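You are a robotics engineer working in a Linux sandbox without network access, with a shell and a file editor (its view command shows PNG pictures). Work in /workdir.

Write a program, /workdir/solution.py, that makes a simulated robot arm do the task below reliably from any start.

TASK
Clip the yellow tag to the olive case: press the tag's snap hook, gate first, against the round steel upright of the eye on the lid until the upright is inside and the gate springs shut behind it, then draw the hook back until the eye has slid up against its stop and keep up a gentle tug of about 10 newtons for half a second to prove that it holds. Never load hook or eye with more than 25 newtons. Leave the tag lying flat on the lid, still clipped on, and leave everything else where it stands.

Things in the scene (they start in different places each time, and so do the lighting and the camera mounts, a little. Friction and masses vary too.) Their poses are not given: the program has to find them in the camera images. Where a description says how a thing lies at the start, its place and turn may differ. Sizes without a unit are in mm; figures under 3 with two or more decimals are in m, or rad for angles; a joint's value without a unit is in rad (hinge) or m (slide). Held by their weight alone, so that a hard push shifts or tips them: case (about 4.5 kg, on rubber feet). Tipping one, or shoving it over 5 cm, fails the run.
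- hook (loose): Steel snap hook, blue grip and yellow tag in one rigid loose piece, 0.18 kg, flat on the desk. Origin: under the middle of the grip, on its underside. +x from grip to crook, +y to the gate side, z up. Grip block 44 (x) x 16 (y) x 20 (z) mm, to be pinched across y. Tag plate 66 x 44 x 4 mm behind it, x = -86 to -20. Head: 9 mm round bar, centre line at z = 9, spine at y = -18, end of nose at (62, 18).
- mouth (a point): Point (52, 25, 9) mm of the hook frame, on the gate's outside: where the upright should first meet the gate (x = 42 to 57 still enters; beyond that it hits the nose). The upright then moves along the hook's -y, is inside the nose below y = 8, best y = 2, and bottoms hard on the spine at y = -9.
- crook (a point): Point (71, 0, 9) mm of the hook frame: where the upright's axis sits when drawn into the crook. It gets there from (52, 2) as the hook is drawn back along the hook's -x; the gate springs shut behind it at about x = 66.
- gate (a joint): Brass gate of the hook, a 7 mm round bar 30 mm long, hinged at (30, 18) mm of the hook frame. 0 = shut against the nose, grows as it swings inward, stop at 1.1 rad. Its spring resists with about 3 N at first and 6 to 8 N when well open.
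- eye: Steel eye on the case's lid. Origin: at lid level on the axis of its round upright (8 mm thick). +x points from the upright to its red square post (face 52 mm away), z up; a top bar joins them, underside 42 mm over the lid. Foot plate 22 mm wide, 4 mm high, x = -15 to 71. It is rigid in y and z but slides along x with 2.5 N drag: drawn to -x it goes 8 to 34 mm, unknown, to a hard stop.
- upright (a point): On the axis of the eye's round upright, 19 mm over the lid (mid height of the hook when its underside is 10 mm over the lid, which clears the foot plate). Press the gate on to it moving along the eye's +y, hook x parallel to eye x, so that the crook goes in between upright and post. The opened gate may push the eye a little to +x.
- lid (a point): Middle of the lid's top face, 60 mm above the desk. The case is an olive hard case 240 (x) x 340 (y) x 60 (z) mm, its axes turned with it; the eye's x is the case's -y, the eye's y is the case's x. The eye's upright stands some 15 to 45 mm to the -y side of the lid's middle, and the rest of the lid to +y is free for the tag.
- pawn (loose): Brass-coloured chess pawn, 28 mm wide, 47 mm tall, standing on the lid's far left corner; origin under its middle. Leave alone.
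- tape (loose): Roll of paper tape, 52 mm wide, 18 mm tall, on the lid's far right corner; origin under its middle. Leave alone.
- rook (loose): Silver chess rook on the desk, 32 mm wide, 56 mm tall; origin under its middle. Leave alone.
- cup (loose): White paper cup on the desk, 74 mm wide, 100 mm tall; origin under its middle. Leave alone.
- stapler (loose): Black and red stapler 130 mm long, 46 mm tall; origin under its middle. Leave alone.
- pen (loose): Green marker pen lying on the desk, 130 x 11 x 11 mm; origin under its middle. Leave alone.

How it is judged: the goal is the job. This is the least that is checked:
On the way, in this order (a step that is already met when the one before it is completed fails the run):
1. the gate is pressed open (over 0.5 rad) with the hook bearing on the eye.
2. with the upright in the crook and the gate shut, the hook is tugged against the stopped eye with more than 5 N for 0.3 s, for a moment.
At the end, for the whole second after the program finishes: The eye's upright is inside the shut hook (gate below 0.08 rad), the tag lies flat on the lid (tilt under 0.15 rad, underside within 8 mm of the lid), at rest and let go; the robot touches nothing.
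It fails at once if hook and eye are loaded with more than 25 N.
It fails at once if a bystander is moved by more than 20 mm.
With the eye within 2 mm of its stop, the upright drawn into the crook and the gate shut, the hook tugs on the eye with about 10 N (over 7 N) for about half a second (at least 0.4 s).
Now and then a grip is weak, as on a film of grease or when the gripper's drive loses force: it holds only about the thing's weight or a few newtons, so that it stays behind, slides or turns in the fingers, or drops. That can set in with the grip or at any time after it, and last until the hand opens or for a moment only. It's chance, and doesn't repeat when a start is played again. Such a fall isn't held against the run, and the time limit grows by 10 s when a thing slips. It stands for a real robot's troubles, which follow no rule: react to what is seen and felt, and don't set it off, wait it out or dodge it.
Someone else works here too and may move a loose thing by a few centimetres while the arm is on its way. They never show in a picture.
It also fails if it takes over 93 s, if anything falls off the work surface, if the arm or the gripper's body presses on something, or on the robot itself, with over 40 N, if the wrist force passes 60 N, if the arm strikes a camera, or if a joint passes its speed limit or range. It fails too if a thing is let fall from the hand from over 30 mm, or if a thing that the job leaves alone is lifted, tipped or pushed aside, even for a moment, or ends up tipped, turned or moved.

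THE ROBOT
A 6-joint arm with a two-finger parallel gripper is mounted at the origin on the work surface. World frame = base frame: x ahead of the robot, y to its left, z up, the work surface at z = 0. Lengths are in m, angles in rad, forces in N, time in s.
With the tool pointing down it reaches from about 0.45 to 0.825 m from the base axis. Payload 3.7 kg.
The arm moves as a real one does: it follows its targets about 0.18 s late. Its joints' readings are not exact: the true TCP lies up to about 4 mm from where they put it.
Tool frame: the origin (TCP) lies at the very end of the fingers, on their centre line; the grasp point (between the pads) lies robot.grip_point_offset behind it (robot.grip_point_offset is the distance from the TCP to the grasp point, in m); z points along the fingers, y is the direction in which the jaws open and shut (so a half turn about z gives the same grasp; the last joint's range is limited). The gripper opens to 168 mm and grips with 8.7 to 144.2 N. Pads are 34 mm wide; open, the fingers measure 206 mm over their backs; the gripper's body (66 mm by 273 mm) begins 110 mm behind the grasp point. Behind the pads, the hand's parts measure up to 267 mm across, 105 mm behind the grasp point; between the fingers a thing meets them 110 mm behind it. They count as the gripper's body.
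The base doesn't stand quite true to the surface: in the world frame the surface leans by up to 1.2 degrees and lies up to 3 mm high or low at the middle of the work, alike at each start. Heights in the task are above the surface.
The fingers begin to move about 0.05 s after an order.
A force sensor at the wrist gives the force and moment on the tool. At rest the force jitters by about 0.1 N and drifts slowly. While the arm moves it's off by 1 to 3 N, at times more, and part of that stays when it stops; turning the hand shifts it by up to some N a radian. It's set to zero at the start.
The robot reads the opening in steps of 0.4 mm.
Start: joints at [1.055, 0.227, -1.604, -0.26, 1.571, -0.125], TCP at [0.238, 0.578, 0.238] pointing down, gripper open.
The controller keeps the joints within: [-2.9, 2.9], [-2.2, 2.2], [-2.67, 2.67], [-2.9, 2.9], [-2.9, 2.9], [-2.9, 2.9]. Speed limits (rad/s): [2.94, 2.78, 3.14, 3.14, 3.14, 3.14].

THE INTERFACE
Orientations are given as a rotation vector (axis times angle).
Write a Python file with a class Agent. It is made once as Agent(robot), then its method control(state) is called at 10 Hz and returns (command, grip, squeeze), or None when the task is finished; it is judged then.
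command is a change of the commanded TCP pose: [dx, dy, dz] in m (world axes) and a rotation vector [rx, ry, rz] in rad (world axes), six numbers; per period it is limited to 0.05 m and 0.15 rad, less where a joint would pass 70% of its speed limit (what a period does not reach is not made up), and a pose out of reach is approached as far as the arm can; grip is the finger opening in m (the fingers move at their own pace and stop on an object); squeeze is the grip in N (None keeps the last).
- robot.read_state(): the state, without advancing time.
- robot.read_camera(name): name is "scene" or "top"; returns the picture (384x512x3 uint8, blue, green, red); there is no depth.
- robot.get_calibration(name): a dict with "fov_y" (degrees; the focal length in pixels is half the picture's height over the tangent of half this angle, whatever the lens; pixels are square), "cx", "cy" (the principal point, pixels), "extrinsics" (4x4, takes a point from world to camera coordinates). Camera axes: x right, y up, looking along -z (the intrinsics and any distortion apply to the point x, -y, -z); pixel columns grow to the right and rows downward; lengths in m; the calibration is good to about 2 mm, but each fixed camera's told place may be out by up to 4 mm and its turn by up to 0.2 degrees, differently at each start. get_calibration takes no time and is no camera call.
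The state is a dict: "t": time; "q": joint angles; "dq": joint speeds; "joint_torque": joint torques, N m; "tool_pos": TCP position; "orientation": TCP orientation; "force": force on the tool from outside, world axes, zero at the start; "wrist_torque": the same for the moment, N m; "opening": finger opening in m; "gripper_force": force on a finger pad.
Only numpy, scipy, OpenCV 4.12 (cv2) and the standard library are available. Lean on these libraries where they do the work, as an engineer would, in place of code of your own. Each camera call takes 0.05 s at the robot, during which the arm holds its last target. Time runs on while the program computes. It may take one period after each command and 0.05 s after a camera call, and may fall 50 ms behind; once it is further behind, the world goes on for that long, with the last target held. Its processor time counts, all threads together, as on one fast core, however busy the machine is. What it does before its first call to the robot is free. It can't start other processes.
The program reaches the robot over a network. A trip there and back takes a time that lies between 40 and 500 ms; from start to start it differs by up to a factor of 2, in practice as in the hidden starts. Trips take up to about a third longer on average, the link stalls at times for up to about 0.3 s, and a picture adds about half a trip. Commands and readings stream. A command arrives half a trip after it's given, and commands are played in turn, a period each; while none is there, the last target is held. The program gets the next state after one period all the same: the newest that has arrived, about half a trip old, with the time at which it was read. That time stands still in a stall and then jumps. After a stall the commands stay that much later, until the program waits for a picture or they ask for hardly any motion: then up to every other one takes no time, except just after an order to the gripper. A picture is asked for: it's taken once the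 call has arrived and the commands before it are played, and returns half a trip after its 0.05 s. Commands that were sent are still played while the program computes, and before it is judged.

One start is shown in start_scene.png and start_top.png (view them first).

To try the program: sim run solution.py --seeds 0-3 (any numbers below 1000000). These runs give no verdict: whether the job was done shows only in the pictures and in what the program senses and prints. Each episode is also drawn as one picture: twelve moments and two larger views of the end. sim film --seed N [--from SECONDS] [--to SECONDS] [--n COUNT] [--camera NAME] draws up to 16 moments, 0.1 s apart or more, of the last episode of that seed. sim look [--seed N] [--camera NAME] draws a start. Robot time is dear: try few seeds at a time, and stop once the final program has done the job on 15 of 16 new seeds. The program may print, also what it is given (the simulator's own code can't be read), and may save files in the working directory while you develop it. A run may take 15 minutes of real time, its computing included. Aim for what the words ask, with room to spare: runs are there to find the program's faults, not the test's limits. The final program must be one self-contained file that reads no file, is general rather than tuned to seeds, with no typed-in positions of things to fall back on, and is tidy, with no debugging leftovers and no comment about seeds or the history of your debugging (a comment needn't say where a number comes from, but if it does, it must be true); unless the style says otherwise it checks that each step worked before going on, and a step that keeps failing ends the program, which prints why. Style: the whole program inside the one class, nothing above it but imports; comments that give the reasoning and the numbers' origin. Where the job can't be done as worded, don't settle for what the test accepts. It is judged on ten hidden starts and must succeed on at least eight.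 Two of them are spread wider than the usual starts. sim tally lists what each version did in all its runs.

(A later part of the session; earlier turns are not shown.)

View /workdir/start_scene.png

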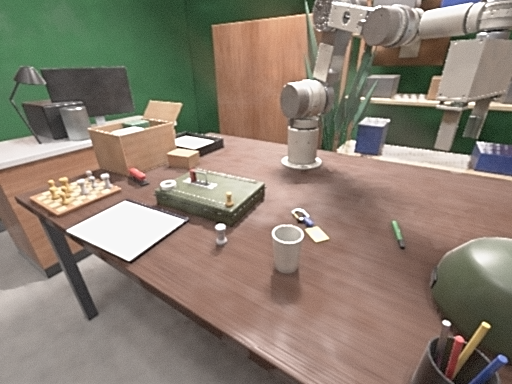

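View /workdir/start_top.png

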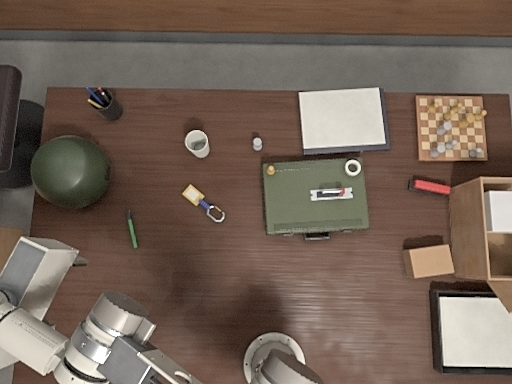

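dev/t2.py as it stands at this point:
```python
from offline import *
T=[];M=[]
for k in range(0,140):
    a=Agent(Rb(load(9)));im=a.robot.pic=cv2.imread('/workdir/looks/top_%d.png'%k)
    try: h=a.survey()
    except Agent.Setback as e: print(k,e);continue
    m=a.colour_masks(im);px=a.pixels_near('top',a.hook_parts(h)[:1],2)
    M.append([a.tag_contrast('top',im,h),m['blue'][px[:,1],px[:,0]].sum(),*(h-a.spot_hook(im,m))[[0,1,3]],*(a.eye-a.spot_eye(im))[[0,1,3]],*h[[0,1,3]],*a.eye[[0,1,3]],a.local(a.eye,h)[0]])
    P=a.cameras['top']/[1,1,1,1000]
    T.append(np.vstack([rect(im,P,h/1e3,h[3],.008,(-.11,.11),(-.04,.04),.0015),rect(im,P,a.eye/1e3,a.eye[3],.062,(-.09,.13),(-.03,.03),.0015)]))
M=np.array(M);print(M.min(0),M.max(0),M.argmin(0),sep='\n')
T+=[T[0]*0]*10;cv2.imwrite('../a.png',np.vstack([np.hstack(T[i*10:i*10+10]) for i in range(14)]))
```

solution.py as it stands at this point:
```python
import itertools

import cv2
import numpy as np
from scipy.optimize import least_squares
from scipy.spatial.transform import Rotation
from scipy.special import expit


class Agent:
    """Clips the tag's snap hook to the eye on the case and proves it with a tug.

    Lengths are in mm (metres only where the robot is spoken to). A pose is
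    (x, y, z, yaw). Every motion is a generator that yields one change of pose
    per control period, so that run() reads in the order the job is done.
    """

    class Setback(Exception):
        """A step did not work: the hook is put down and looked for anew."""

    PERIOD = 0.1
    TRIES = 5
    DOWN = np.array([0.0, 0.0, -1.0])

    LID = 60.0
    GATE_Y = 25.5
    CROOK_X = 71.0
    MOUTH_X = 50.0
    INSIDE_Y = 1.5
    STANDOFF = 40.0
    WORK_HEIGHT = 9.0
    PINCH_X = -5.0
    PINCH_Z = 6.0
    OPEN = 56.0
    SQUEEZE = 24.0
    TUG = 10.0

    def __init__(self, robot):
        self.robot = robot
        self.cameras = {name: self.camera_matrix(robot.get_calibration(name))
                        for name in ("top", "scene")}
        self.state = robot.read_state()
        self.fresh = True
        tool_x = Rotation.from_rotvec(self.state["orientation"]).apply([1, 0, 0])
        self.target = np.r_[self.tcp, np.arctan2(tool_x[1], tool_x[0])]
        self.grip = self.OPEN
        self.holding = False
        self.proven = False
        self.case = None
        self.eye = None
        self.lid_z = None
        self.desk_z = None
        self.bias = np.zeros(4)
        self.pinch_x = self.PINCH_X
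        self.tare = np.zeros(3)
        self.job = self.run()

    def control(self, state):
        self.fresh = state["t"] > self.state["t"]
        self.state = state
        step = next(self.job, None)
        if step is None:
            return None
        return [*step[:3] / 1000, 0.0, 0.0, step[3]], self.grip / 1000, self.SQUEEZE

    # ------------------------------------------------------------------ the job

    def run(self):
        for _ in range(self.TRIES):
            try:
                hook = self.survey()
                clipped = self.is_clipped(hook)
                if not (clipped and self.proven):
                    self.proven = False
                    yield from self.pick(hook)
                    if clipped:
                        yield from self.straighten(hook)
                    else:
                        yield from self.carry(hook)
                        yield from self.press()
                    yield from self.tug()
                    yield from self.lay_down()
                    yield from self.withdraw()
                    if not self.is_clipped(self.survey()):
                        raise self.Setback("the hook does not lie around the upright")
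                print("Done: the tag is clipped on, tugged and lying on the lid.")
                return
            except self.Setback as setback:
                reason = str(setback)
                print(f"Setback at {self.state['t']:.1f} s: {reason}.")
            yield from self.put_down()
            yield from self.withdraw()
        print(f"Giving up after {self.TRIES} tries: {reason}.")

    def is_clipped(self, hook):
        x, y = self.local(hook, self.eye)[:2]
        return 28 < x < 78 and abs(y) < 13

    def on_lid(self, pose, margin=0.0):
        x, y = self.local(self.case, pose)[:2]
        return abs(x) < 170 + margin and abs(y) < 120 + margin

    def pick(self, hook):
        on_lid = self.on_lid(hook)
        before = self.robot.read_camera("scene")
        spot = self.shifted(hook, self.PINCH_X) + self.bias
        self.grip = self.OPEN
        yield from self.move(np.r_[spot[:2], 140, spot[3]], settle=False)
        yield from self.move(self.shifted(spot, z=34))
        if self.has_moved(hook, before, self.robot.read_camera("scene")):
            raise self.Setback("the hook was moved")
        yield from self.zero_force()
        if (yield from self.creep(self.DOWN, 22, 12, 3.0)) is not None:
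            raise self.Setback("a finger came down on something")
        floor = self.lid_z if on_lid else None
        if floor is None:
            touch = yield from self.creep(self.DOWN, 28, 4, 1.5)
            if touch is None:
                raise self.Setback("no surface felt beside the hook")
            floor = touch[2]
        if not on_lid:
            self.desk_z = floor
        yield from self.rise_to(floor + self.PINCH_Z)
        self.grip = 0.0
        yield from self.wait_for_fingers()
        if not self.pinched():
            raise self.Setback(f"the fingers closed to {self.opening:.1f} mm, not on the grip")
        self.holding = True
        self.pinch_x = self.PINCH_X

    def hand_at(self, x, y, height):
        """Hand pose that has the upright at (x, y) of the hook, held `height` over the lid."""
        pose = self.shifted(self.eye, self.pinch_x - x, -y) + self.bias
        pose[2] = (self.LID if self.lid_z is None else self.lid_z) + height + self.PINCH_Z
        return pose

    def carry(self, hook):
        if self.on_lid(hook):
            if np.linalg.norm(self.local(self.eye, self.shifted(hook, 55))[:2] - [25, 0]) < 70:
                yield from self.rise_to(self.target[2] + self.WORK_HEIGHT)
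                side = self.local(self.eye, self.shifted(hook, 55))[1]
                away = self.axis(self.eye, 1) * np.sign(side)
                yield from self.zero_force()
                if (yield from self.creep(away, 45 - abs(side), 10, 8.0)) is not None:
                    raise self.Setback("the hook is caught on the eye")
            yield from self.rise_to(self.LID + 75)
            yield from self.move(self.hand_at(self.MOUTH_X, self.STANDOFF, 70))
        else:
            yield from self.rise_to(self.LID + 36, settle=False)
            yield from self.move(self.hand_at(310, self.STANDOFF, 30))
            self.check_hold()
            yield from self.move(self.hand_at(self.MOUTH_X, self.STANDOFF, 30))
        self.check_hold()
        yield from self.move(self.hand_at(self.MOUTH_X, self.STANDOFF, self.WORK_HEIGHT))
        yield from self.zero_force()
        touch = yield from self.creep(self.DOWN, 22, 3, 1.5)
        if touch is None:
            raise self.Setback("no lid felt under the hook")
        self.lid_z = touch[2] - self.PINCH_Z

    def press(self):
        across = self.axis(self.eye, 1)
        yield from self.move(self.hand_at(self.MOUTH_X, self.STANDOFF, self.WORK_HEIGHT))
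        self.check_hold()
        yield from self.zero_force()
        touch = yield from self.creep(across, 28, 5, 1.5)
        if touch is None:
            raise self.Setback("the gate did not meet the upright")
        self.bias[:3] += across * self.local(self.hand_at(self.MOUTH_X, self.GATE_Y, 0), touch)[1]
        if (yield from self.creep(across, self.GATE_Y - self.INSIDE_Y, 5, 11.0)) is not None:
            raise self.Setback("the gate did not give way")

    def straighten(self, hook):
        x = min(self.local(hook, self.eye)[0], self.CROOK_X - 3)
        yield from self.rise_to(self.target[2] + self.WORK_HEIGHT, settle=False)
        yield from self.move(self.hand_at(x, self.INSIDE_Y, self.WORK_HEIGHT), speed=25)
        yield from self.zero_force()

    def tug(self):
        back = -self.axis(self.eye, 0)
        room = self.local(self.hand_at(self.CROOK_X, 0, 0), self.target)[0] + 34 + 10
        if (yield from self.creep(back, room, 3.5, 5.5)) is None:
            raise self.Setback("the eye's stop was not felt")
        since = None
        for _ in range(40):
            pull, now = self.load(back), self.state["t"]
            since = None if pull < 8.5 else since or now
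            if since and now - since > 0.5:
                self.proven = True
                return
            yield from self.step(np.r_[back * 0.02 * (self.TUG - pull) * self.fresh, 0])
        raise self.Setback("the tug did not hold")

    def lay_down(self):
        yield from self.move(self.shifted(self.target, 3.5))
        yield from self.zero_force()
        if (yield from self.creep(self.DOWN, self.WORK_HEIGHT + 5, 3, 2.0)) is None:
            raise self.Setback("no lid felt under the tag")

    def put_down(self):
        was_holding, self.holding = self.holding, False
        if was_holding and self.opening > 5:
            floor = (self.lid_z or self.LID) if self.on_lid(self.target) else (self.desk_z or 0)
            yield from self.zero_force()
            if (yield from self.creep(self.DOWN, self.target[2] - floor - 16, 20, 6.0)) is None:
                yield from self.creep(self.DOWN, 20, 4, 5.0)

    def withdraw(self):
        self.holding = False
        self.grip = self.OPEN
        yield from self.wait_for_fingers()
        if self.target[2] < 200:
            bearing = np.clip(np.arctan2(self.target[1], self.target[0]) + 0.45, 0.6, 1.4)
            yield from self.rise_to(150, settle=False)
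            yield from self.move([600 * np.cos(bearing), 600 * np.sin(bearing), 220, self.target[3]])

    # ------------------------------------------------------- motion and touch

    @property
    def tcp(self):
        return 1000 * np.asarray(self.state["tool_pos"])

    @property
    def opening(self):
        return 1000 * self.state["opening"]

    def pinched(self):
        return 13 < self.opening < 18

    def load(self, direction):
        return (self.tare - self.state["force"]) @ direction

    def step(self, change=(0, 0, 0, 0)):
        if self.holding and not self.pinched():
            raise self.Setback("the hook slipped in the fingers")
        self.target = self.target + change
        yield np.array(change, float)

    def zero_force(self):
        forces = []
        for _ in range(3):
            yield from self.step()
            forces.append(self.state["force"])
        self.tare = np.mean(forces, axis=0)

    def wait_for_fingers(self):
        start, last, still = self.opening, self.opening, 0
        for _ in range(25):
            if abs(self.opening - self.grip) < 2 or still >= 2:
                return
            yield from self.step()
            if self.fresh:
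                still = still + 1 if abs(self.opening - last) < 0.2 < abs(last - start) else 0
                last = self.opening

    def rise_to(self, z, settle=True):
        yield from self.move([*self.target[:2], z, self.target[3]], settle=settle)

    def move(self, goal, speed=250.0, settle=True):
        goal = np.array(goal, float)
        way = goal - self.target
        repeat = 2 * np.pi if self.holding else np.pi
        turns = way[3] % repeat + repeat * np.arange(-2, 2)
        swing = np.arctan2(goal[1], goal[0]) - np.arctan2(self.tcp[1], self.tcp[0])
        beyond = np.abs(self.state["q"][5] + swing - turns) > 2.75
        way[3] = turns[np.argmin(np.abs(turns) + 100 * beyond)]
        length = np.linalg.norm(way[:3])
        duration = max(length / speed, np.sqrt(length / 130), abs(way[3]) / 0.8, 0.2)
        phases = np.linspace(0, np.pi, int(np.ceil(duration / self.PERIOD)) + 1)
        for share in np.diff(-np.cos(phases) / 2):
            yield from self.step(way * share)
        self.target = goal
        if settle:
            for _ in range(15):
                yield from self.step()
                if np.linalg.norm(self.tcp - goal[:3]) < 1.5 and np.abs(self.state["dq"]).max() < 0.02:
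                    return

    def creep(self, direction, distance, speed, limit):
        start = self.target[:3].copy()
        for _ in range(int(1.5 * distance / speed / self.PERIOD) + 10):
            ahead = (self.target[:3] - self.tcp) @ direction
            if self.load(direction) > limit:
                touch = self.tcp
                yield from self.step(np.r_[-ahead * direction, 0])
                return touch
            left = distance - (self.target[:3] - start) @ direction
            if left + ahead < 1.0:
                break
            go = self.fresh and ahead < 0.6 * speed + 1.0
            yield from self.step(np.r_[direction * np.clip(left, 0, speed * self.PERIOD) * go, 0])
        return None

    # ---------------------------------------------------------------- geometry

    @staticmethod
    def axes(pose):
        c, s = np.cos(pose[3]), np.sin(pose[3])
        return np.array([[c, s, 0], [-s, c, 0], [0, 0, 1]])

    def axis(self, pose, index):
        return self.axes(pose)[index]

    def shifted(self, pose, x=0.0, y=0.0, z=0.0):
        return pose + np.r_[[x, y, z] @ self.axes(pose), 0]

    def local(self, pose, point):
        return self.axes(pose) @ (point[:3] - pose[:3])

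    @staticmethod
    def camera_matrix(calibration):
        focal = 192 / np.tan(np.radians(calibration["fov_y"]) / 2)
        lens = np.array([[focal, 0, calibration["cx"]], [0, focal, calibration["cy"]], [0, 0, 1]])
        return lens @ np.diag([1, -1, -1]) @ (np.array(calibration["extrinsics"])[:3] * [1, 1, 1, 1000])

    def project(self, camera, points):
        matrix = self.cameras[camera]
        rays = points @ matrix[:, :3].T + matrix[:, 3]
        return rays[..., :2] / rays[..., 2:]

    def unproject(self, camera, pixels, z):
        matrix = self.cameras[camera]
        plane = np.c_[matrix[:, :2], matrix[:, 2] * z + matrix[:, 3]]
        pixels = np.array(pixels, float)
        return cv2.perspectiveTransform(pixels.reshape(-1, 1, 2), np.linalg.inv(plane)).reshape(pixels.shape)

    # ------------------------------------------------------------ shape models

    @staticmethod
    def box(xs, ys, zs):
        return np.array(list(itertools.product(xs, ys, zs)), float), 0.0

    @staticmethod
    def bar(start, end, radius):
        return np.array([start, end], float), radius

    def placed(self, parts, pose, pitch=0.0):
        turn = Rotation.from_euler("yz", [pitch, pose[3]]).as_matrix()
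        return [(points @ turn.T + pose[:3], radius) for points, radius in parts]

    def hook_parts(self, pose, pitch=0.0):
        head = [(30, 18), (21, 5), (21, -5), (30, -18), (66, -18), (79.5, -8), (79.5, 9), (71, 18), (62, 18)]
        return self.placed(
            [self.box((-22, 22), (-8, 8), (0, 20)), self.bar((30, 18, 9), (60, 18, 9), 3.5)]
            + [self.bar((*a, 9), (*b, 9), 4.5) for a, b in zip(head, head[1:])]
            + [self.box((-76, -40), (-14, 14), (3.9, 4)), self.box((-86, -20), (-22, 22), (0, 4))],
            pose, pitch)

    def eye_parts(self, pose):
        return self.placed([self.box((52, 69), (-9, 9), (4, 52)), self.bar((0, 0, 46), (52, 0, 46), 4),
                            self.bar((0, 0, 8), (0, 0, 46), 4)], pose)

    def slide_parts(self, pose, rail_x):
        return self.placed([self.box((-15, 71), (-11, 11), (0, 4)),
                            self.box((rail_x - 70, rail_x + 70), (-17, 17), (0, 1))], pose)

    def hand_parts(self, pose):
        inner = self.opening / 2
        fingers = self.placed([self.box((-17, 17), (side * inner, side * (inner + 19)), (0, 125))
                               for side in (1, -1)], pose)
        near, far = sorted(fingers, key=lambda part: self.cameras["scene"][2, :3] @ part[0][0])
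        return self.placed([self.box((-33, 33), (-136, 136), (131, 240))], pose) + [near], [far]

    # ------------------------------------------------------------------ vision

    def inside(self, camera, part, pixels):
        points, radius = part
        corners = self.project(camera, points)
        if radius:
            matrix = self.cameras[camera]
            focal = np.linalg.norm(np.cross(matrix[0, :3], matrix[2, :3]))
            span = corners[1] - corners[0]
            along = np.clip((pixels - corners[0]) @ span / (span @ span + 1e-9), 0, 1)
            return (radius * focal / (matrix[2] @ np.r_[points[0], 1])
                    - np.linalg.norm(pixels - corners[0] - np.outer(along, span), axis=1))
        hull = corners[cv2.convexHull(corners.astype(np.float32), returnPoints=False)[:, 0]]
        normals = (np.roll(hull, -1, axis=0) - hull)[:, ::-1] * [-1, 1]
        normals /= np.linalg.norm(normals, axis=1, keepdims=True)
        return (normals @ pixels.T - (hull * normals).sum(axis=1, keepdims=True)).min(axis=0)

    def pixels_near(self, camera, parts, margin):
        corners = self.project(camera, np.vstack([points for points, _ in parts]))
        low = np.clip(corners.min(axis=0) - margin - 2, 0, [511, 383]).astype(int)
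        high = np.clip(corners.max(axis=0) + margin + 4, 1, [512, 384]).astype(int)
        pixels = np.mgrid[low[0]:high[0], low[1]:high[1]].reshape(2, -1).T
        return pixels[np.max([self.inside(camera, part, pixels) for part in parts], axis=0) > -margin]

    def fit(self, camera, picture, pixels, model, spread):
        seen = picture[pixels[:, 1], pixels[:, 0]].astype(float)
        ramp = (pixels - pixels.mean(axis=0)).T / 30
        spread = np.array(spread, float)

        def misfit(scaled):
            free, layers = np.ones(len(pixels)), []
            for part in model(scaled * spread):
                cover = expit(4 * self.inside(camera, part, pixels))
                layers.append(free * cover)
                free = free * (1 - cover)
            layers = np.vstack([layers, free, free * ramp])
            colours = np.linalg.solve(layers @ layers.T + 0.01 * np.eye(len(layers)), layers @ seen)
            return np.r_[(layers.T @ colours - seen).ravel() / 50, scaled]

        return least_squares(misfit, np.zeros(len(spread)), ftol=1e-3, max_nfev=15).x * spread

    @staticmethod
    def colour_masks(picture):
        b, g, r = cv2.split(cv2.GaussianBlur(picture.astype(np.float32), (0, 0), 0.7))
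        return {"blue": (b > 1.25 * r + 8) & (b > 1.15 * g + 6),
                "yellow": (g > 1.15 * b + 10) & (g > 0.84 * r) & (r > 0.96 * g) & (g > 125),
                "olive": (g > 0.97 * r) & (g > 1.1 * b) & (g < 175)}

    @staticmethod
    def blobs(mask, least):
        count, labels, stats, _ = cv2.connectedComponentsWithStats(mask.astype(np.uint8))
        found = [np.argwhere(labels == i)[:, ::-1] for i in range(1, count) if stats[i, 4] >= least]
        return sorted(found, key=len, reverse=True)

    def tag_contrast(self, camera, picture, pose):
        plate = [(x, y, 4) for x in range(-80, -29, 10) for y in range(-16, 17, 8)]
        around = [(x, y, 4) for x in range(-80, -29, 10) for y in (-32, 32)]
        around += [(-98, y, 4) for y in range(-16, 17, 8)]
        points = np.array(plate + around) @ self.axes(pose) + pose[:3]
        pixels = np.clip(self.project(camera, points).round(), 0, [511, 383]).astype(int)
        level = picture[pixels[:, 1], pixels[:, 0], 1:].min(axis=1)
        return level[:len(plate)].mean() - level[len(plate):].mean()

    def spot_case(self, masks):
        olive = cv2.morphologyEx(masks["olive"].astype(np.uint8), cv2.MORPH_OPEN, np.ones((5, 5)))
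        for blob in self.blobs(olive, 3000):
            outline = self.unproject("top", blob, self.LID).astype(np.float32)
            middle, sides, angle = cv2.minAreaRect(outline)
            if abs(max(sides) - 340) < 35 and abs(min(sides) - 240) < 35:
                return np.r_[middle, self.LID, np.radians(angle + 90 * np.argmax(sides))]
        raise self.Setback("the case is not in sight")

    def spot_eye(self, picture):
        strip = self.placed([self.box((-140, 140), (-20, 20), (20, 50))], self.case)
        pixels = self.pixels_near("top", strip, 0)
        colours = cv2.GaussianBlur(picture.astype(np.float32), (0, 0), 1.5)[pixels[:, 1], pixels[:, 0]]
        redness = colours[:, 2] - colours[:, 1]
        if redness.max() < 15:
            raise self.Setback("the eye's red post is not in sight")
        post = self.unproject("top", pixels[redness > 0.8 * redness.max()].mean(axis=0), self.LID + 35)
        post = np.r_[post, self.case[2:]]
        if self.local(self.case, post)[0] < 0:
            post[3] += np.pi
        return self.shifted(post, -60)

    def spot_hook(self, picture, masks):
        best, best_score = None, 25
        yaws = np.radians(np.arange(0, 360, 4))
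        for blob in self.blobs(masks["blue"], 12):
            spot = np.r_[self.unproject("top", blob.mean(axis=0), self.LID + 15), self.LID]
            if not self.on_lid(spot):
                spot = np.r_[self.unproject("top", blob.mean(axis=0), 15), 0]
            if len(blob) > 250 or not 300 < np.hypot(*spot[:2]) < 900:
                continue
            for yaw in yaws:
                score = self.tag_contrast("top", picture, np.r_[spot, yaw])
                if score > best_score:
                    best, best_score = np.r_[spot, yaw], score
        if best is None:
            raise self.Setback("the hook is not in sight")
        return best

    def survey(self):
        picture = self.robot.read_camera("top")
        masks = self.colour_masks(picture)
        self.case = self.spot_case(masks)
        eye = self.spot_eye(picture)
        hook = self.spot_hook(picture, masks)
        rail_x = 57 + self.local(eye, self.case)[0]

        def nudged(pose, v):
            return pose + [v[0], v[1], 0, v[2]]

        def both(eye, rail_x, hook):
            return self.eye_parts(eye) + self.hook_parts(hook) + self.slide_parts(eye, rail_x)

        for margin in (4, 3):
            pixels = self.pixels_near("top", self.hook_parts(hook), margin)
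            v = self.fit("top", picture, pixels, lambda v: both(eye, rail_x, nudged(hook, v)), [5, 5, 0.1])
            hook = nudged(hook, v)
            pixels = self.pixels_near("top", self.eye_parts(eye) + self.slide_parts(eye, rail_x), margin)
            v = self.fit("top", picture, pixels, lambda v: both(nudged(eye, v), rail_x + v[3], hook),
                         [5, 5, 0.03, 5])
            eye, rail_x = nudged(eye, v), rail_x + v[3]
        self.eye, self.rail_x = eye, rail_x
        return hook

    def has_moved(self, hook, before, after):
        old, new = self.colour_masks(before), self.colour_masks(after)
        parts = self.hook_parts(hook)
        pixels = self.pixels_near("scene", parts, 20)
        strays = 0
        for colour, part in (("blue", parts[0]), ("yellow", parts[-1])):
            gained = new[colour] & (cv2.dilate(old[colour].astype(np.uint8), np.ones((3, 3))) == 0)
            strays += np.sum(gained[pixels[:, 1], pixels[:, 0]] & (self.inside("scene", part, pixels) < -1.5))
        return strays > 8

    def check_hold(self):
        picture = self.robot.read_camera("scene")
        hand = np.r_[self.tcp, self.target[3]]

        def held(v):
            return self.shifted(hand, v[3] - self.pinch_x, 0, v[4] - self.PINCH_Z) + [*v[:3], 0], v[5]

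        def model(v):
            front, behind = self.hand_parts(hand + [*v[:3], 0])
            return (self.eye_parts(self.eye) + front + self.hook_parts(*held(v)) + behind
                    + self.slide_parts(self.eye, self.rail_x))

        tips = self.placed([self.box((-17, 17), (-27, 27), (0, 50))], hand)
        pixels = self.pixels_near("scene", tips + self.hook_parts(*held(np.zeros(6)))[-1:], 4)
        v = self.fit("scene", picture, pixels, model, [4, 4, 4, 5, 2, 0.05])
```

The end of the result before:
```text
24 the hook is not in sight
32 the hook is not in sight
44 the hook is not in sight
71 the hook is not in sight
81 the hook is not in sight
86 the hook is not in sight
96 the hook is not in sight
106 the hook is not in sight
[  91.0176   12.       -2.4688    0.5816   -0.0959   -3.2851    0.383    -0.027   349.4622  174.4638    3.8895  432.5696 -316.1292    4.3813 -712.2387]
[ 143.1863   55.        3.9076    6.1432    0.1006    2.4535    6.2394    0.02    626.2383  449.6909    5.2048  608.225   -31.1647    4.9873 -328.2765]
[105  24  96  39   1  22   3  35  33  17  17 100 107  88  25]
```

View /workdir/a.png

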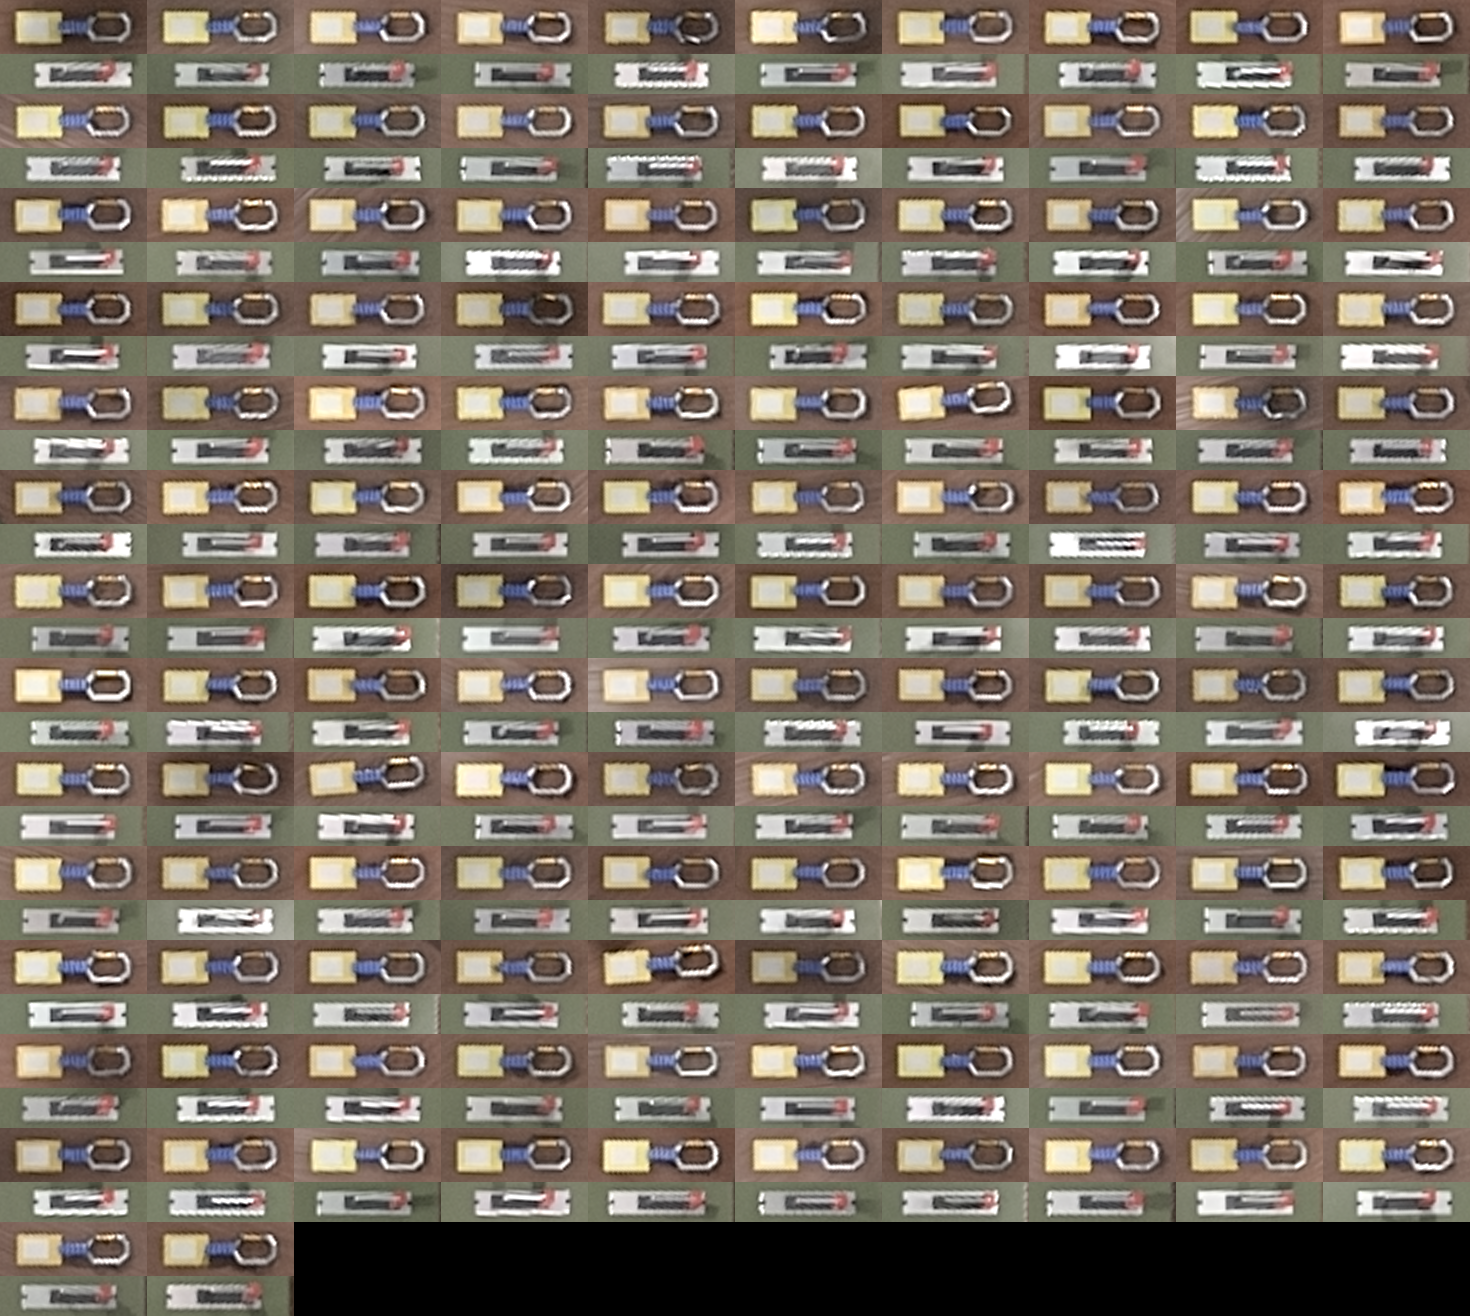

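```bash
cd /workdir; python3 - <<'E'
s=open('solution.py').read()
s=s.replace('(b > 1.25 * r + 8) & (b > 1.15 * g + 6)','(b > r + 12) & (b > g + 12)')
s=s.replace('def fit(self, camera, picture, pixels, model, spread):\n','def fit(self, camera, picture, pixels, model, spread, blur=0.0):\n        if blur:\n            picture = cv2.GaussianBlur(picture, (0, 0), blur)\n        sharpness = 1.7 / np.hypot(0.43, blur)\n').replace('expit(4 * self','expit(sharpness * self')
s=s.replace('for margin in (4, 3):','for margin, blur in ((6, 1.5), (3, 0.0)):').replace('[5, 5, 0.1])','[5, 5, 0.1], blur)').replace('[5, 5, 0.03, 5])','[5, 5, 0.03, 5], blur / 2)')
s=s.replace('''                score = self.tag_contrast("top", picture, np.r_[spot, yaw])
                if score > best_score:
                    best, best_score = np.r_[spot, yaw], score''','''                pose = self.shifted(np.r_[spot, yaw], -3)
                score = self.tag_contrast("top", picture, pose)
                if score > best_score:
                    best, best_score = pose, score''').replace('''        best, best_score = None, 25
''','''        picture = cv2.GaussianBlur(picture, (0, 0), 2.0)
        best, best_score = None, 25
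''').replace('self.blobs(masks["blue"], 12)','self.blobs(masks["blue"], 8)')
open('solution.py','w').write(s)
E
cd dev; OMP_NUM_THREADS=1 python3 t2.py
```

View /workdir/a.png

```text
[  74.6196   32.       -0.9136   -0.3608   -0.0605   -3.2882    0.3693   -0.0272  349.4719  174.4484    3.8893  432.5638 -316.1292    4.3812 -712.2448]
[ 143.1863   82.        2.2429    2.8112    0.0545    2.4509    6.319     0.0197  626.2276  449.6933    5.2049  608.2109  -31.1636    4.9982 -328.2657]
[ 32  86  64  25  66  22   3  37  35  17  17 108 115  94  26]
```

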